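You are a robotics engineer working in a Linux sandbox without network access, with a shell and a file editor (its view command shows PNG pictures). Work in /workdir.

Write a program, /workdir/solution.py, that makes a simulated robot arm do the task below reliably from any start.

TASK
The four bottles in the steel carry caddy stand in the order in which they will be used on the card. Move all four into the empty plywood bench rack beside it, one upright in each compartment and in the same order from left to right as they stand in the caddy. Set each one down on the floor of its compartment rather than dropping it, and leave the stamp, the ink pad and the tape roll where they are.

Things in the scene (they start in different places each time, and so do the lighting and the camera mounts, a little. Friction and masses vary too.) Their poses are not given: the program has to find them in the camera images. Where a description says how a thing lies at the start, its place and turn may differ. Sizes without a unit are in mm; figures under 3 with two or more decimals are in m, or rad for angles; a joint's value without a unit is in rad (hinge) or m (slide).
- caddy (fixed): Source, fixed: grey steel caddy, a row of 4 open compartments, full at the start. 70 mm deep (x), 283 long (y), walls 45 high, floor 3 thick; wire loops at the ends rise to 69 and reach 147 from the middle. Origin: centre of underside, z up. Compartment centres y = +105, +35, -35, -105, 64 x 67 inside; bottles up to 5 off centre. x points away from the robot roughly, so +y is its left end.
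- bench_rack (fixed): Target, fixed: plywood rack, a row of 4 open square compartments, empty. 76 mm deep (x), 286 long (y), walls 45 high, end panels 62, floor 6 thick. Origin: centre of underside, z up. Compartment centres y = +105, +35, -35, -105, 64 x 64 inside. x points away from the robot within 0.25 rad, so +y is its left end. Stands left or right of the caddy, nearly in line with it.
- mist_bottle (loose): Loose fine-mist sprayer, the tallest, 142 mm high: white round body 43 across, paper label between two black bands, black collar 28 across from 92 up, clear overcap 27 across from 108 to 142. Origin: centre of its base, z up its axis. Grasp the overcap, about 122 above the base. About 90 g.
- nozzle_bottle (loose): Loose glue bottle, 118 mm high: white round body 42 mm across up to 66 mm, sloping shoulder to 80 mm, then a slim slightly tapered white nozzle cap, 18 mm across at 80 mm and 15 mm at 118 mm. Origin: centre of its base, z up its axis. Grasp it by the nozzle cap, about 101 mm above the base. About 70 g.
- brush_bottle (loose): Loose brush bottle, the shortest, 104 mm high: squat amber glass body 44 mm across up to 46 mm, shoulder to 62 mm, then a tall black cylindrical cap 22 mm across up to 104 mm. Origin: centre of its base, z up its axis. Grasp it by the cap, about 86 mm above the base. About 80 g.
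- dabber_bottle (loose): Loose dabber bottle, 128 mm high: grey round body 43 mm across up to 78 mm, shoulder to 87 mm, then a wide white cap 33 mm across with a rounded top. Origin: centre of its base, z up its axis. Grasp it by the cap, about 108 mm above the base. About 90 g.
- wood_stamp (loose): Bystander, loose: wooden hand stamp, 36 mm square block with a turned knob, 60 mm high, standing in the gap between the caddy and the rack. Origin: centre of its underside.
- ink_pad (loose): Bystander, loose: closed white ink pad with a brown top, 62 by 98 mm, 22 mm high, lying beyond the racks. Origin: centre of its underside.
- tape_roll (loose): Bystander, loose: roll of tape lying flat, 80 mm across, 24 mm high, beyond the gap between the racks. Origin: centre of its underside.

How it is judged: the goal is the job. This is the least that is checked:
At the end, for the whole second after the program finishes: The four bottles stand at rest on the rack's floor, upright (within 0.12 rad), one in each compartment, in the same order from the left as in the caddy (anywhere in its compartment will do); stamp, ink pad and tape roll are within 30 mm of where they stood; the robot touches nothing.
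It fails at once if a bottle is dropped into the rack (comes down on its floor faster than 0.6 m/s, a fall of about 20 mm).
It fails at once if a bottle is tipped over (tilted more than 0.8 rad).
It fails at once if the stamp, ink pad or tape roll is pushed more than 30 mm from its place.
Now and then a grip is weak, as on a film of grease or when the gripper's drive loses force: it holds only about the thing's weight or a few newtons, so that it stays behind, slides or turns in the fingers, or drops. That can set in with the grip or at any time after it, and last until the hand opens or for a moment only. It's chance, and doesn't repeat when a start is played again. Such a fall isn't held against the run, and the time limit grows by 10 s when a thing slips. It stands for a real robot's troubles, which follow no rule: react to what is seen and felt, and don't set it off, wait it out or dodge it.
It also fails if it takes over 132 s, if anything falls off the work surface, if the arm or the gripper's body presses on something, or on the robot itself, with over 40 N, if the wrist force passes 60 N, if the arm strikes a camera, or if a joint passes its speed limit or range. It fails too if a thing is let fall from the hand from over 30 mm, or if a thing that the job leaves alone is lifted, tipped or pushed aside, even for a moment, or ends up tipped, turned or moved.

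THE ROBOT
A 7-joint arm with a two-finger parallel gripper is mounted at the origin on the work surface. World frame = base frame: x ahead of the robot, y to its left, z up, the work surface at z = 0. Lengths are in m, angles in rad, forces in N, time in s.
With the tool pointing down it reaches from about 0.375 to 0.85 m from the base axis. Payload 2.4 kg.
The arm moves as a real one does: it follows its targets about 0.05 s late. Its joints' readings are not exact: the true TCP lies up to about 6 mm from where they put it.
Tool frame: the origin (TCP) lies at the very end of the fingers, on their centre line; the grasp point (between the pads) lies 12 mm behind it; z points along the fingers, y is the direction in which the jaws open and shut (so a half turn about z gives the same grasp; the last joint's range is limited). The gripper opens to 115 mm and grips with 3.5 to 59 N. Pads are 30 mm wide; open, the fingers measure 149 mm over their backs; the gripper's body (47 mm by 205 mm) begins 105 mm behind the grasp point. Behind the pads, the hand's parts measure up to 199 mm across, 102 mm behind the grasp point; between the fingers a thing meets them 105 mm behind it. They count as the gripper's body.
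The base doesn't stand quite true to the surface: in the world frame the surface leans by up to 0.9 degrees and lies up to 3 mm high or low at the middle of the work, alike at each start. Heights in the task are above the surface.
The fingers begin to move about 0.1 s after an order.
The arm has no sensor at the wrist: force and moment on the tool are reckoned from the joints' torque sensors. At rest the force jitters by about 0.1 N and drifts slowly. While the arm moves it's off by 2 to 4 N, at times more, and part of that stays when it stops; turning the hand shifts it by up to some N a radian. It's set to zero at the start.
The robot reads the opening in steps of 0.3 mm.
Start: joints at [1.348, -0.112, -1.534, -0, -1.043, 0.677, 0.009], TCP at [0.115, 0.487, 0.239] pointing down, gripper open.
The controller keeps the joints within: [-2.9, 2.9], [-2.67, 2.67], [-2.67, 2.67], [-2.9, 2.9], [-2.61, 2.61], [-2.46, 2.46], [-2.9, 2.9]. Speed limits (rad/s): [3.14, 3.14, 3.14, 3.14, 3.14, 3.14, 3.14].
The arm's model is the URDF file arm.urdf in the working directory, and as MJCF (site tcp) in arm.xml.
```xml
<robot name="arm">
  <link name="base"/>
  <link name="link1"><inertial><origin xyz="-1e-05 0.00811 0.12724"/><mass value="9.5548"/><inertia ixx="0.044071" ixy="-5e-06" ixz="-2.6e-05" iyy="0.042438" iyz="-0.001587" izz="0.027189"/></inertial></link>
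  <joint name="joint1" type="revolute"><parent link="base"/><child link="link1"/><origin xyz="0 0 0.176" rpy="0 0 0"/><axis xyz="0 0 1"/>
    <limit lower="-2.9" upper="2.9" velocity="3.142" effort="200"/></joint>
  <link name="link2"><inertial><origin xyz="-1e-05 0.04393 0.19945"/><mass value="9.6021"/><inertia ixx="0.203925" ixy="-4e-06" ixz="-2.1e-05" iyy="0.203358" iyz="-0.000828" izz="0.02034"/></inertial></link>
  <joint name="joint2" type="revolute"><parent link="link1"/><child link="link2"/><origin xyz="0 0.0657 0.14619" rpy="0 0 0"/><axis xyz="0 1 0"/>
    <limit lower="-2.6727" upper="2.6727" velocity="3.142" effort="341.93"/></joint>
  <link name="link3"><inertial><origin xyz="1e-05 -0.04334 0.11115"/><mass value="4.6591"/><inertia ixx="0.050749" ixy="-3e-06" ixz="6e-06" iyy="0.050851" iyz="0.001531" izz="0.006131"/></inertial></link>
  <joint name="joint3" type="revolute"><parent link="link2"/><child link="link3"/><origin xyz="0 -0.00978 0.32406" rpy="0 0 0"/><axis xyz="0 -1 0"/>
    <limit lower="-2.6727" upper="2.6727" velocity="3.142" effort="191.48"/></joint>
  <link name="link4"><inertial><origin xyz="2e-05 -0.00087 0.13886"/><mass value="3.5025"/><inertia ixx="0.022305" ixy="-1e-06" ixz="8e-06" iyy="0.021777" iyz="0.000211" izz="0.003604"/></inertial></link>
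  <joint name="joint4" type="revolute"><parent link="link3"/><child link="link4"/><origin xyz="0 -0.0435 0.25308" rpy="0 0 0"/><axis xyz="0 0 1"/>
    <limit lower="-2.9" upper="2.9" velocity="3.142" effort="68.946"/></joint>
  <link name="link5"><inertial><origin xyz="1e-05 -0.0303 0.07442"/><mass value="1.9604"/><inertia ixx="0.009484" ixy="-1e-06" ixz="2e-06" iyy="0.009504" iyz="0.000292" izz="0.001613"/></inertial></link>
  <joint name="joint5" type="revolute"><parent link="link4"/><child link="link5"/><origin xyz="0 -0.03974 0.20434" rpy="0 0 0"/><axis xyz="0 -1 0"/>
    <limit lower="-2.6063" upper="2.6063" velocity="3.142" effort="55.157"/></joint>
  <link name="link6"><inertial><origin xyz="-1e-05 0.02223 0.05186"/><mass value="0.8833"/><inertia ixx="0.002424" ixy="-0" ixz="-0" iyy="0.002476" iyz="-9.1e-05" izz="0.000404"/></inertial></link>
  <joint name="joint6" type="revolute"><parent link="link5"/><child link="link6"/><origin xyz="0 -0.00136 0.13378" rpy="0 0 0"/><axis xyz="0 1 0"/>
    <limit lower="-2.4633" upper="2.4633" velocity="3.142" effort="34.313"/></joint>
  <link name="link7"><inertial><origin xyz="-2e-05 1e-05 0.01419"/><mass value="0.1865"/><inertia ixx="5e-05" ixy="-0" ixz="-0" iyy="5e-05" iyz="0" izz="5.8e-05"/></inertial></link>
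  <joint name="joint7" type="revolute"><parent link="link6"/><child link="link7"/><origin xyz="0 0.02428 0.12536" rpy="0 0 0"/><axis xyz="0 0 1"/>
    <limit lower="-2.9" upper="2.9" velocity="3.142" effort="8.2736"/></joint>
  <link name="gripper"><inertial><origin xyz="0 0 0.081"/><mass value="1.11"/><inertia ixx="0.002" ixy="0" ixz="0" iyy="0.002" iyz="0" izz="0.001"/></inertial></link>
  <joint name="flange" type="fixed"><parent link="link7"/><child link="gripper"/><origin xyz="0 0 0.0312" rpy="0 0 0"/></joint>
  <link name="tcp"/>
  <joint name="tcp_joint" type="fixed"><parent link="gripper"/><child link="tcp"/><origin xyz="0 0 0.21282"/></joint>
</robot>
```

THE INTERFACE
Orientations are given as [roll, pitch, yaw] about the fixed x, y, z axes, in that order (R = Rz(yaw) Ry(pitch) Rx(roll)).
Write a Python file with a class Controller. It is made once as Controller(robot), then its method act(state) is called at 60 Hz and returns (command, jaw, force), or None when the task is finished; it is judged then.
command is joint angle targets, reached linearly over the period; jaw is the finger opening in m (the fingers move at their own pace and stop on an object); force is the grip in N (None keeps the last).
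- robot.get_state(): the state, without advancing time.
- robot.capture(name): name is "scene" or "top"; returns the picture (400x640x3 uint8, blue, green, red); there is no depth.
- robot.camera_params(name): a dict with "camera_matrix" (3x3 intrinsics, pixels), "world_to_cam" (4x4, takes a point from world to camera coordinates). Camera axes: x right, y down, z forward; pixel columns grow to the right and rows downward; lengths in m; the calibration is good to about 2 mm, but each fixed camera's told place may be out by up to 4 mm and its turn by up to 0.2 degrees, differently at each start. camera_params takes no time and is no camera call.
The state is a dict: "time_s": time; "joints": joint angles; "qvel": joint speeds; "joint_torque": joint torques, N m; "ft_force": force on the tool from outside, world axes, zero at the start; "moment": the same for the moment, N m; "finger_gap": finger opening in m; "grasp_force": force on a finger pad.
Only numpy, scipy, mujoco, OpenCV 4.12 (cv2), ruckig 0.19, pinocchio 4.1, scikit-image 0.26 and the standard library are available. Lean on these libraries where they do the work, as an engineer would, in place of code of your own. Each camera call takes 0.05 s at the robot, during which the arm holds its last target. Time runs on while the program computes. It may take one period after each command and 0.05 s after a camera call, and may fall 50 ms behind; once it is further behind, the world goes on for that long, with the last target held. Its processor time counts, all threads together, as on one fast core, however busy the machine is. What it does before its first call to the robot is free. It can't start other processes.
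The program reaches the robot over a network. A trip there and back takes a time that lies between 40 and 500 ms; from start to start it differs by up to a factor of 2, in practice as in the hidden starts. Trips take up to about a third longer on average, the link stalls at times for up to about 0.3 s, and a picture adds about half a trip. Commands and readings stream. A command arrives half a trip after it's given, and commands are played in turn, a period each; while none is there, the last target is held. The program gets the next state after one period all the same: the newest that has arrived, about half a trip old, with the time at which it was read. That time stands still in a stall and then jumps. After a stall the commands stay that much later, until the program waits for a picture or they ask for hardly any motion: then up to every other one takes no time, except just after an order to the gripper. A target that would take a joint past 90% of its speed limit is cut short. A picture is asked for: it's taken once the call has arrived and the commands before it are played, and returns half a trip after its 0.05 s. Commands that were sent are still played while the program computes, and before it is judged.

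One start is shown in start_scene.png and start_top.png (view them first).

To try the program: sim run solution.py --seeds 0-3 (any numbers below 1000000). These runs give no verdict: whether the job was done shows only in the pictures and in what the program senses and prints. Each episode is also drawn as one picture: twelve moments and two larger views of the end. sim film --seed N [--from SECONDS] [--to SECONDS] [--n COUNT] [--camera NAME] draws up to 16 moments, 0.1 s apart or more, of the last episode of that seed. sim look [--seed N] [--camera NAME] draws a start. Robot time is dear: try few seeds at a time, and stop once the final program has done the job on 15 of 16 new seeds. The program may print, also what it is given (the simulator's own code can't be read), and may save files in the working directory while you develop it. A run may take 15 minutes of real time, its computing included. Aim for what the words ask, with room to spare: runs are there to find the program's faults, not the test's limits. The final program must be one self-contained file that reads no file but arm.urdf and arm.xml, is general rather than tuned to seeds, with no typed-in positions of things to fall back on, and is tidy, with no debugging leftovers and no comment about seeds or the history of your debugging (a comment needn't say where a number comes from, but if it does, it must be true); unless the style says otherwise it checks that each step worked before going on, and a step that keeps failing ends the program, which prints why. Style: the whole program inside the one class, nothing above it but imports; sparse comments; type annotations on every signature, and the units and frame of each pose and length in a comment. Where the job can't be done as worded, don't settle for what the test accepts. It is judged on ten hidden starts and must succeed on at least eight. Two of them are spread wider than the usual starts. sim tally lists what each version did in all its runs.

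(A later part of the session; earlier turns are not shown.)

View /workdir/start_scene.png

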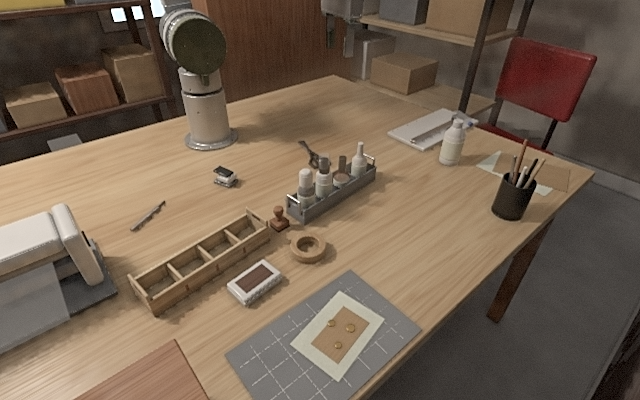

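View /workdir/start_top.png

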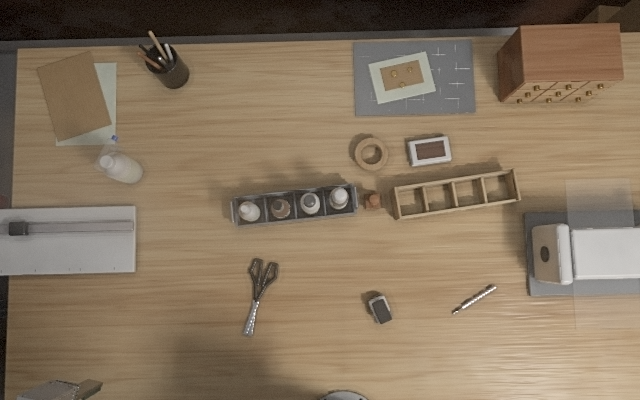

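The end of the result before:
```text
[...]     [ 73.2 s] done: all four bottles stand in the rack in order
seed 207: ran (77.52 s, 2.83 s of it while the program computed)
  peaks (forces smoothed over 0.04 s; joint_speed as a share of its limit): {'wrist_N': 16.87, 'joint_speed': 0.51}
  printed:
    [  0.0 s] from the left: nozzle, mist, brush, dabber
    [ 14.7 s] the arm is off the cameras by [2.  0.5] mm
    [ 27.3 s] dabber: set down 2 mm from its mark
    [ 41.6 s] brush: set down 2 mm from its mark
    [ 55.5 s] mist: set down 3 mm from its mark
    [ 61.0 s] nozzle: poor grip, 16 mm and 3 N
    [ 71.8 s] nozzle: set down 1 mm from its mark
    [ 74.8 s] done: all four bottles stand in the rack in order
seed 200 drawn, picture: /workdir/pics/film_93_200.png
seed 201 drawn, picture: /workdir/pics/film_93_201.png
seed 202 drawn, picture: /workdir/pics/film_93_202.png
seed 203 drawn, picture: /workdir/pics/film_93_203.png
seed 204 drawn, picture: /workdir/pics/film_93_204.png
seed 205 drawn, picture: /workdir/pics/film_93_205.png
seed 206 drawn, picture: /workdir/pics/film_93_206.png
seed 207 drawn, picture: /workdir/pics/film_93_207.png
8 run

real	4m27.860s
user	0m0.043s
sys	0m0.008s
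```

```bash
cd /workdir; sim run solution.py --seeds 208-215 | grep -v drawn; python - <<'E'
import cv2,glob,numpy as np
for k,r in enumerate((range(200,208),range(208,216))):
    T=[]
    for s in r:
        im=cv2.imread(sorted(glob.glob(f'pics/film_*_{s}.png'))[-1])
        a=np.hstack([cv2.resize(im[60:185,30:240],(462,275),interpolation=2),im[790:1065,640:1070][:, :][:275] if 0 else cv2.resize(im[795:1045,660:1080],(462,275)),cv2.resize(im[830:1040,100:520],(550,275),interpolation=2)])
        cv2.putText(a,str(s),(5,20),0,.7,(0,255,255),2);T.append(a)
    cv2.imwrite(f'pics/end{k}.png',np.vstack(T))
E
```

View /workdir/pics/end0.png

View /workdir/pics/end1.png

```text
seed 208: ran (78.26 s, 2.31 s of it while the program computed)
  peaks (forces smoothed over 0.04 s; joint_speed as a share of its limit): {'wrist_N': 15.71, 'joint_speed': 0.51}
  printed:
    [  0.0 s] from the left: nozzle, dabber, mist, brush
    [ 14.8 s] the arm is off the cameras by [ 3.  -0.6] mm
    [ 28.9 s] brush: set down 0 mm from its mark
    [ 43.5 s] mist: set down 2 mm from its mark
    [ 57.9 s] dabber: set down 4 mm from its mark
    [ 72.0 s] nozzle: set down 4 mm from its mark
    [ 75.5 s] done: all four bottles stand in the rack in order
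seed 209: ran (72.91 s, 2.11 s of it while the program computed)
  peaks (forces smoothed over 0.04 s; joint_speed as a share of its limit): {'wrist_N': 11.38, 'joint_speed': 0.51}
  printed:
    [  0.0 s] from the left: mist, brush, nozzle, dabber
    [ 13.8 s] the arm is off the cameras by [ 4.8 -4.8] mm
    [ 26.5 s] mist: set down 1 mm from its mark
    [ 40.4 s] brush: set down 1 mm from its mark
    [ 53.9 s] nozzle: set down 1 mm from its mark
    [ 67.4 s] dabber: set down 3 mm from its mark
    [ 70.2 s] done: all four bottles stand in the rack in order
seed 210: ran (75.66 s, 2.05 s of it while the program computed)
  peaks (forces smoothed over 0.04 s; joint_speed as a share of its limit): {'wrist_N': 14.3, 'joint_speed': 0.5}
  printed:
    [  0.0 s] from the left: mist, brush, nozzle, dabber
    [ 14.3 s] the arm is off the cameras by [ 4.2 -6.9] mm
    [ 27.1 s] mist: set down 1 mm from its mark
    [ 42.3 s] brush: set down 1 mm from its mark
    [ 56.3 s] nozzle: set down 2 mm from its mark
    [ 70.3 s] dabber: set down 2 mm from its mark
    [ 73.0 s] done: all four bottles stand in the rack in order
seed 211: ran (76.85 s, 2.27 s of it while the program computed)
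  peaks (forces smoothed over 0.04 s; joint_speed as a share of its limit): {'wrist_N': 15.43, 'joint_speed': 0.51}
  printed:
    [  0.0 s] from the left: dabber, brush, mist, nozzle
    [ 15.2 s] the arm is off the cameras by [-2.3 -0.6] mm
    [ 28.4 s] nozzle: set down 0 mm from its mark
    [ 42.5 s] mist: set down 0 mm from its mark
    [ 57.0 s] brush: set down 2 mm from its mark
    [ 70.7 s] dabber: set down 2 mm from its mark
    [ 74.1 s] done: all four bottles stand in the rack in order
seed 212: ran (82.64 s, 3.09 s of it while the program computed)
  peaks (forces smoothed over 0.04 s; joint_speed as a share of its limit): {'wrist_N': 21.42, 'joint_speed': 0.51}
  printed:
    [  0.0 s] from the left: brush, dabber, mist, nozzle
    [ 13.4 s] the arm is off the cameras by [6.1 0.8] mm
    [ 18.1 s] nozzle: slipped out of the fingers
    [ 35.1 s] nozzle: set down 0 mm from its mark
    [ 48.9 s] mist: set down 3 mm from its mark
    [ 62.3 s] dabber: set down 2 mm from its mark
    [ 77.2 s] brush: set down 4 mm from its mark
    [ 80.1 s] done: all four bottles stand in the rack in order
seed 213: ran (87.82 s, 2.48 s of it while the program computed)
  peaks (forces smoothed over 0.04 s; joint_speed as a share of its limit): {'wrist_N': 17.39, 'joint_speed': 0.52}
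  printed:
    [  0.0 s] from the left: mist, brush, nozzle, dabber
    [ 13.8 s] the arm is off the cameras by [1.8 4.1] mm
    [ 26.4 s] dabber: set down 1 mm from its mark
    [ 40.3 s] nozzle: set down 1 mm from its mark
    [ 46.7 s] brush: weak grip, putting it back to grip afresh
    [ 53.1 s] brush: set down 1 mm from its mark
    [ 57.3 s] brush: poor grip, 22 mm and 4 N
    [ 67.8 s] brush: set down 1 mm from its mark
    [ 81.9 s] mist: set down 1 mm from its mark
    [ 84.8 s] done: all four bottles stand in the rack in order
seed 214: ran (75.7 s, 2.17 s of it while the program computed)
  peaks (forces smoothed over 0.04 s; joint_speed as a share of its limit): {'wrist_N': 13.7, 'joint_speed': 0.51}
  printed:
    [  0.0 s] from the left: mist, brush, dabber, nozzle
    [ 14.5 s] the arm is off the cameras by [ 2.3 -1.1] mm
    [ 18.1 s] nozzle: poor grip, 16 mm and 10 N
    [ 28.9 s] nozzle: set down 0 mm from its mark
    [ 42.5 s] dabber: set down 0 mm from its mark
    [ 56.4 s] brush: set down 0 mm from its mark
    [ 70.0 s] mist: set down 1 mm from its mark
    [ 73.1 s] done: all four bottles stand in the rack in order
seed 215: ran (76.03 s, 2.28 s of it while the program computed)
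  peaks (forces smoothed over 0.04 s; joint_speed as a share of its limit): {'wrist_N': 15.29, 'joint_speed': 0.51}
  printed:
    [  0.0 s] from the left: dabber, brush, nozzle, mist
    [ 13.5 s] the arm is off the cameras by [3.8 3.6] mm
    [ 18.3 s] mist: poor grip, 27 mm and 3 N
    [ 28.4 s] mist: set down 1 mm from its mark
    [ 42.3 s] nozzle: set down 1 mm from its mark
    [ 56.1 s] brush: set down 1 mm from its mark
    [ 70.1 s] dabber: set down 1 mm from its mark
    [ 73.4 s] done: all four bottles stand in the rack in order
8 run
```

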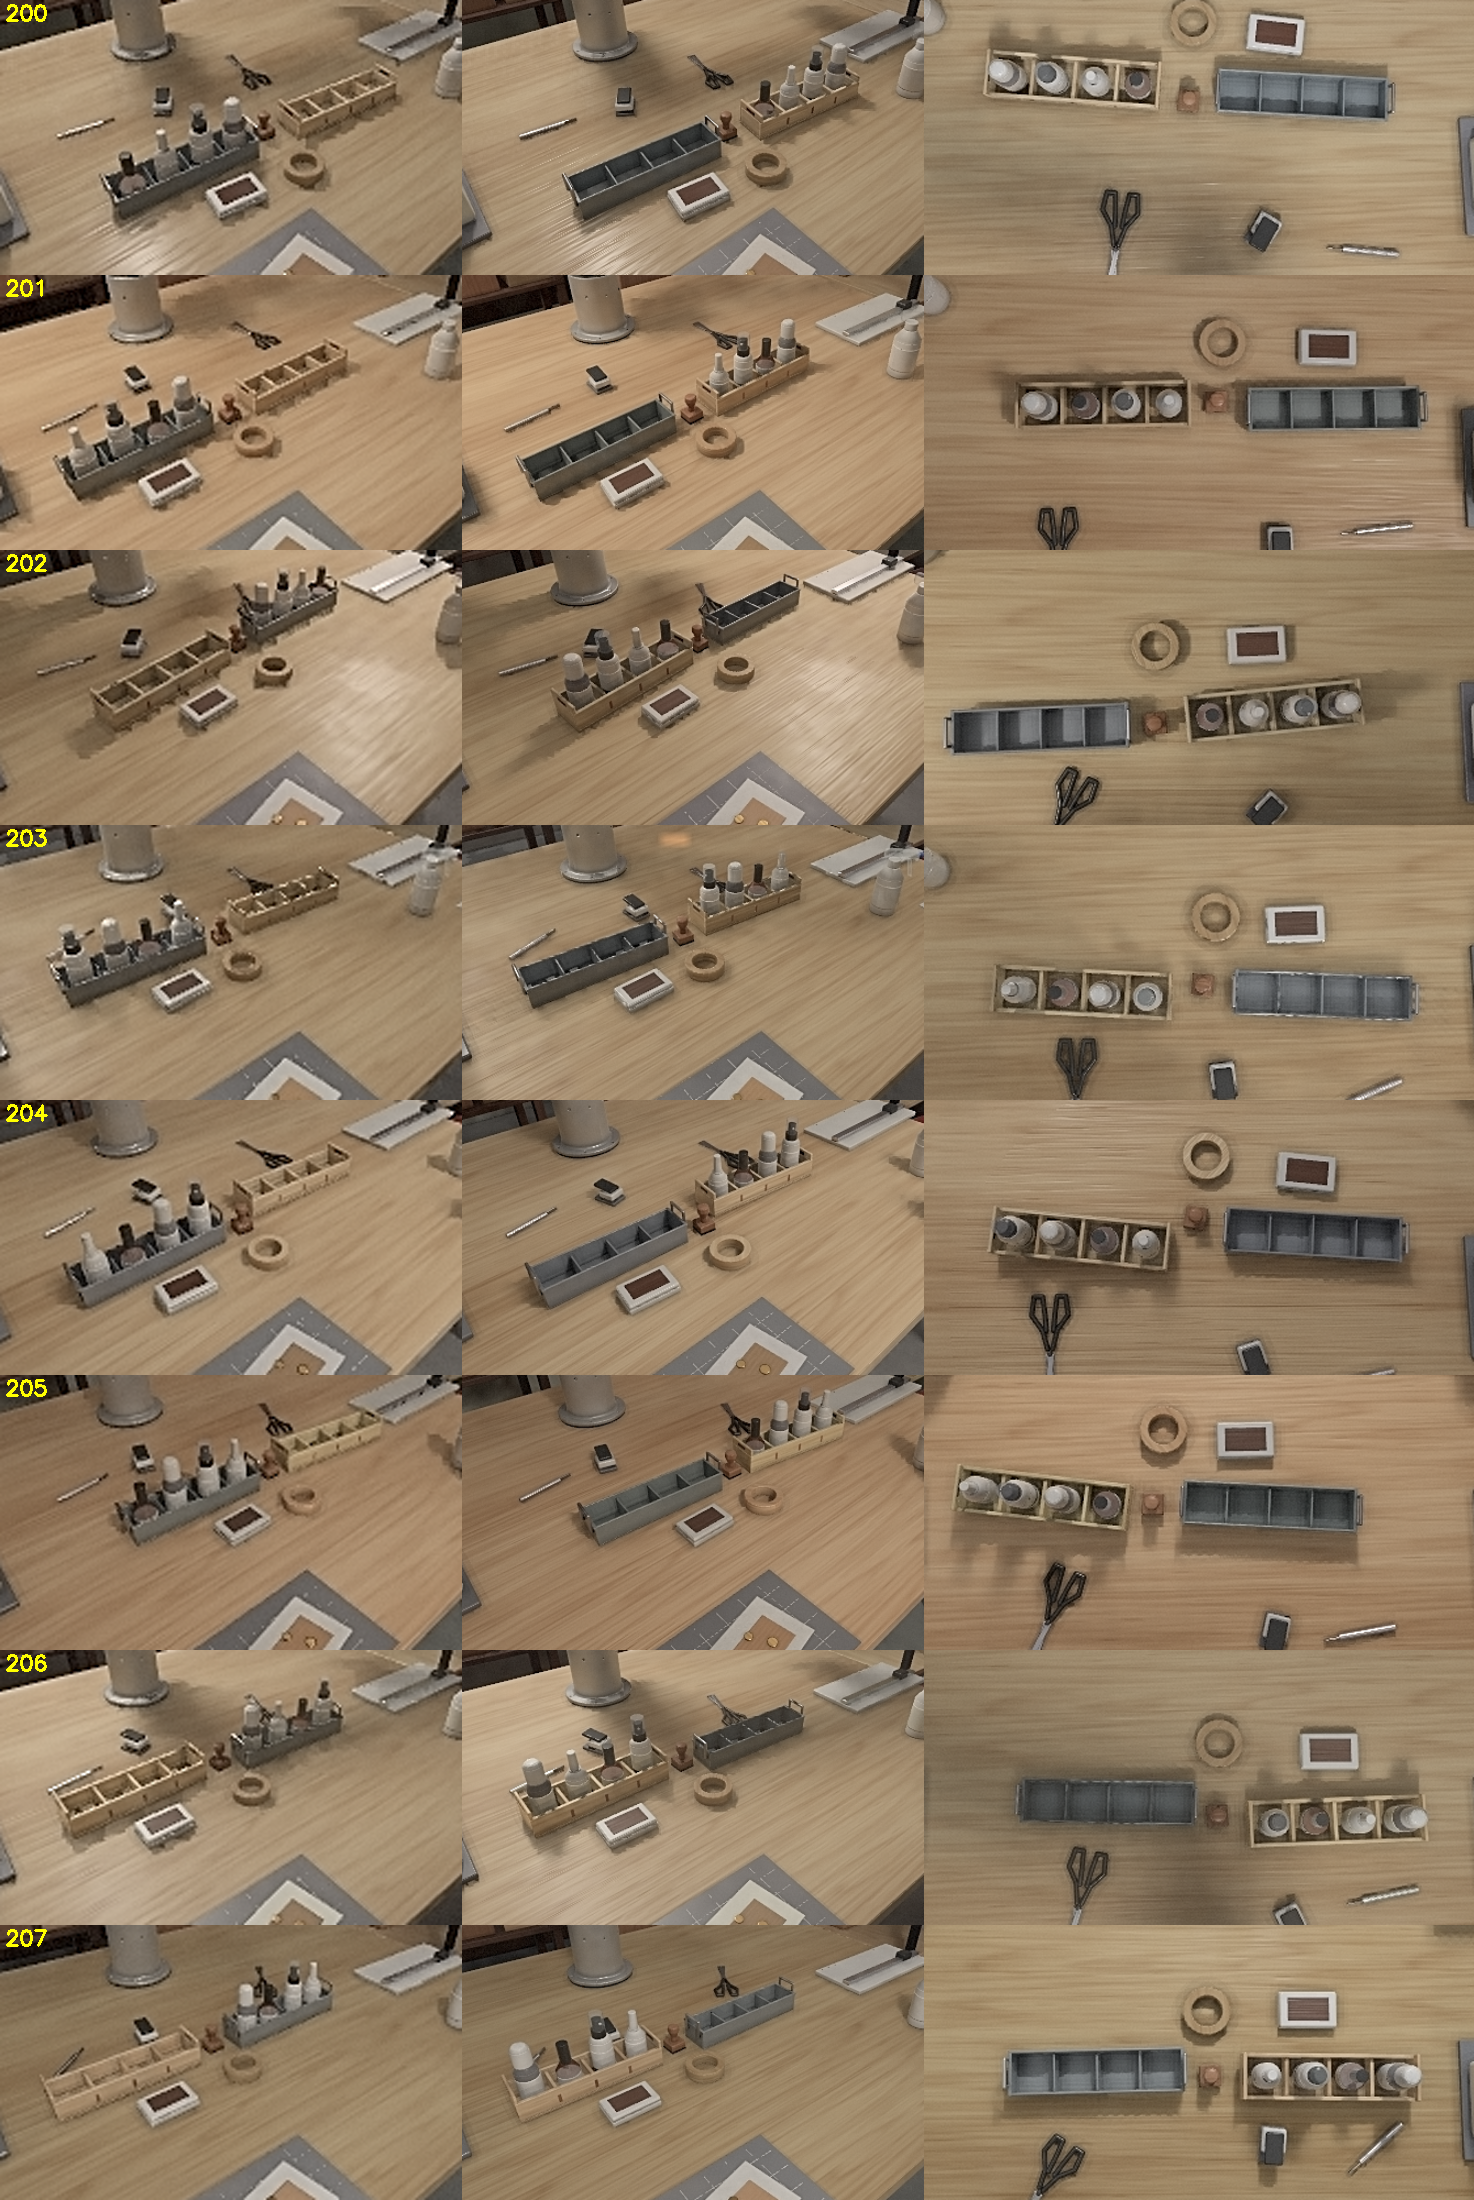

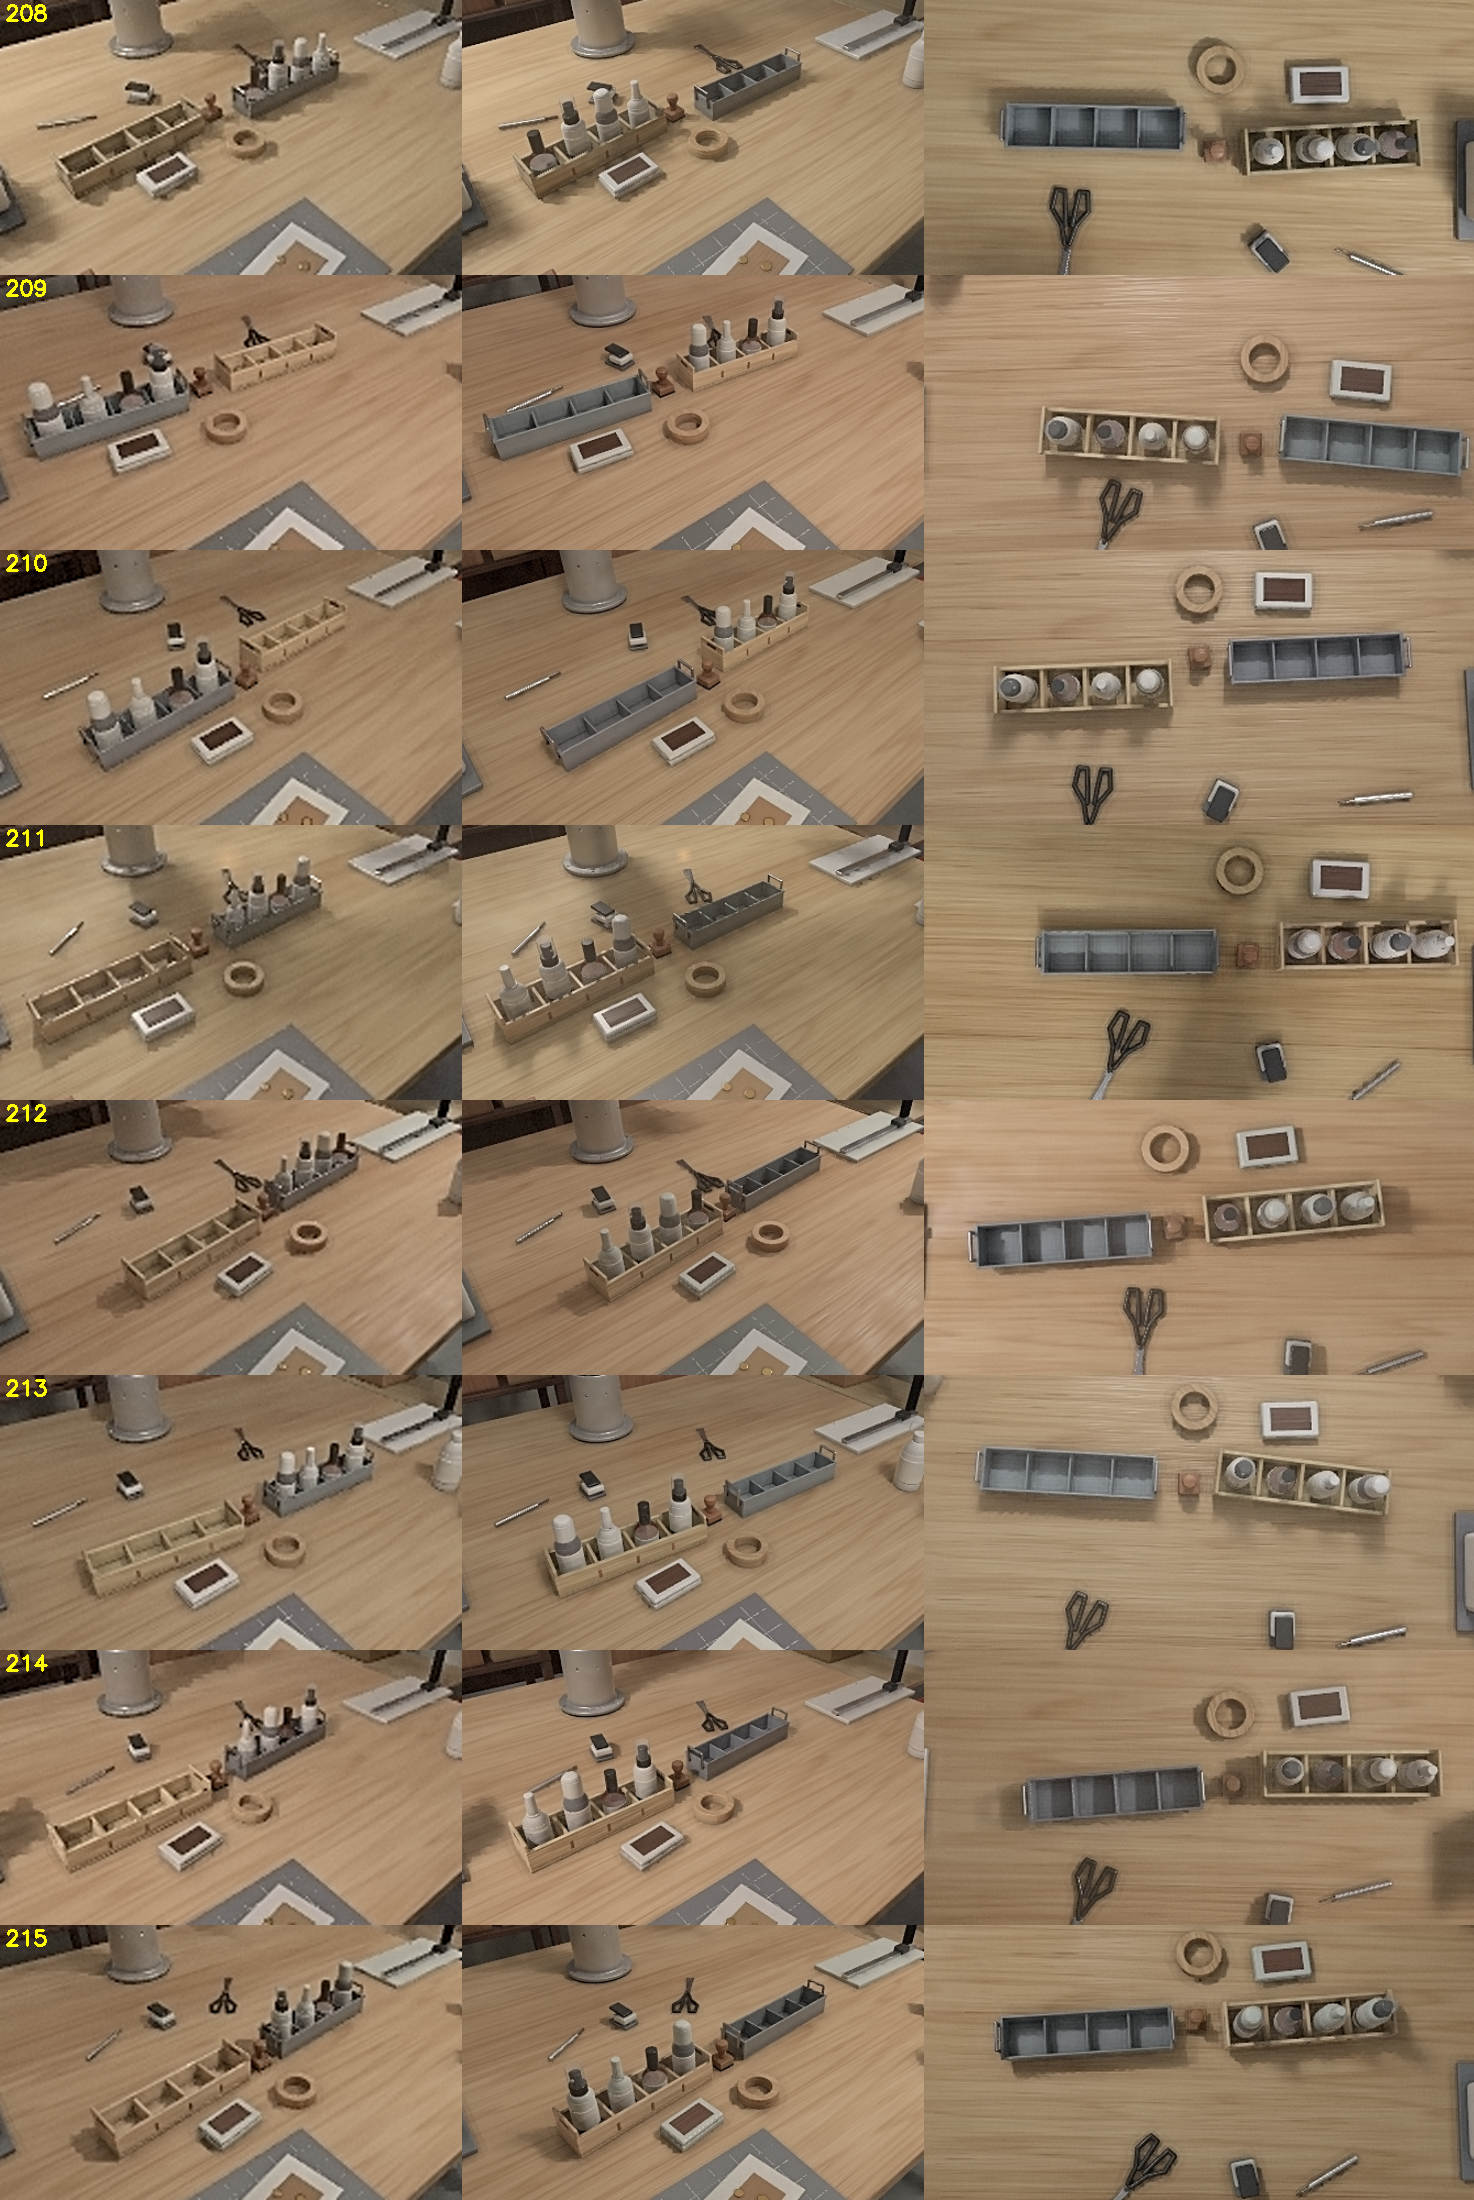

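```bash
cd /workdir; python - <<'E'
import ast
t=ast.parse(open('solution.py').read())
print([type(n).__name__ for n in t.body])
print('unannotated',[f.name for f in ast.walk(t) if isinstance(f,ast.FunctionDef) and (f.returns is None or any(a.annotation is None and a.arg!='self' for a in f.args.args))])
src=open('solution.py').read()
print('unused',[f.name for f in ast.walk(t) if isinstance(f,ast.FunctionDef) and src.count(f.name)<2])
E
grep -n -i "seed\|debug\|print(\|open(" solution.py; sim tally | tail -25
```

```text
['ImportFrom', 'Import', 'ImportFrom', 'Import', 'Import', 'Import', 'ImportFrom', 'ImportFrom', 'ClassDef']
unannotated []
unused ['__init__', 'act']
135:        print(f"[{self.state['time_s']:5.1f} s] {text}")
254:            yield from self._open(opening)
283:        yield from self._open(self._opening(self.width, rot))
596:    def _open(self, gap: float) -> Iterator[None]:
version 1, probe.py: 1 runs, on seeds 0; peak wrist force 1 N, highest fall 0 mm, largest shift of a thing to be left alone 0 mm
version 2, probe.py: 56 runs, on seeds 0-15,100-139; peak wrist force 1 N, highest fall 0 mm, largest shift of a thing to be left alone 0 mm
version 3, exp1.py: 2 runs, on seeds 0-1; peak wrist force 21 N, highest fall 0 mm, largest shift of a thing to be left alone 0 mm
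version 4, dev.py: 4 runs, on seeds 2-5; peak wrist force 21 N, highest fall 0 mm, largest shift of a thing to be left alone 0 mm
version 5, devf.py: 4 runs, on seeds 6-9; peak wrist force 20 N, highest fall 70 mm, largest shift of a thing to be left alone 12 mm
version 6, devf.py: 4 runs, on seeds 6-7,9-10; peak wrist force 22 N, highest fall 51 mm, largest shift of a thing to be left alone 1 mm
version 7, dev.py: 4 runs, on seeds 2,8-9,11; peak wrist force 17 N, highest fall 0 mm, largest shift of a thing to be left alone 0 mm
version 8, devf.py: 4 runs, on seeds 12-15; peak wrist force 33 N, highest fall 74 mm, largest shift of a thing to be left alone 0 mm
version 9, devf.py: 3 runs, on seeds 13-15; peak wrist force 24 N, highest fall 55 mm, largest shift of a thing to be left alone 0 mm
version 10, devf.py: 3 runs, on seeds 14-16; peak wrist force 23 N, highest fall 77 mm, largest shift of a thing to be left alone 0 mm
version 11, solution.py as it stands: 16 runs, on seeds 200-215; peak wrist force 21 N, highest fall 0 mm, largest shift of a thing to be left alone 0 mm
```

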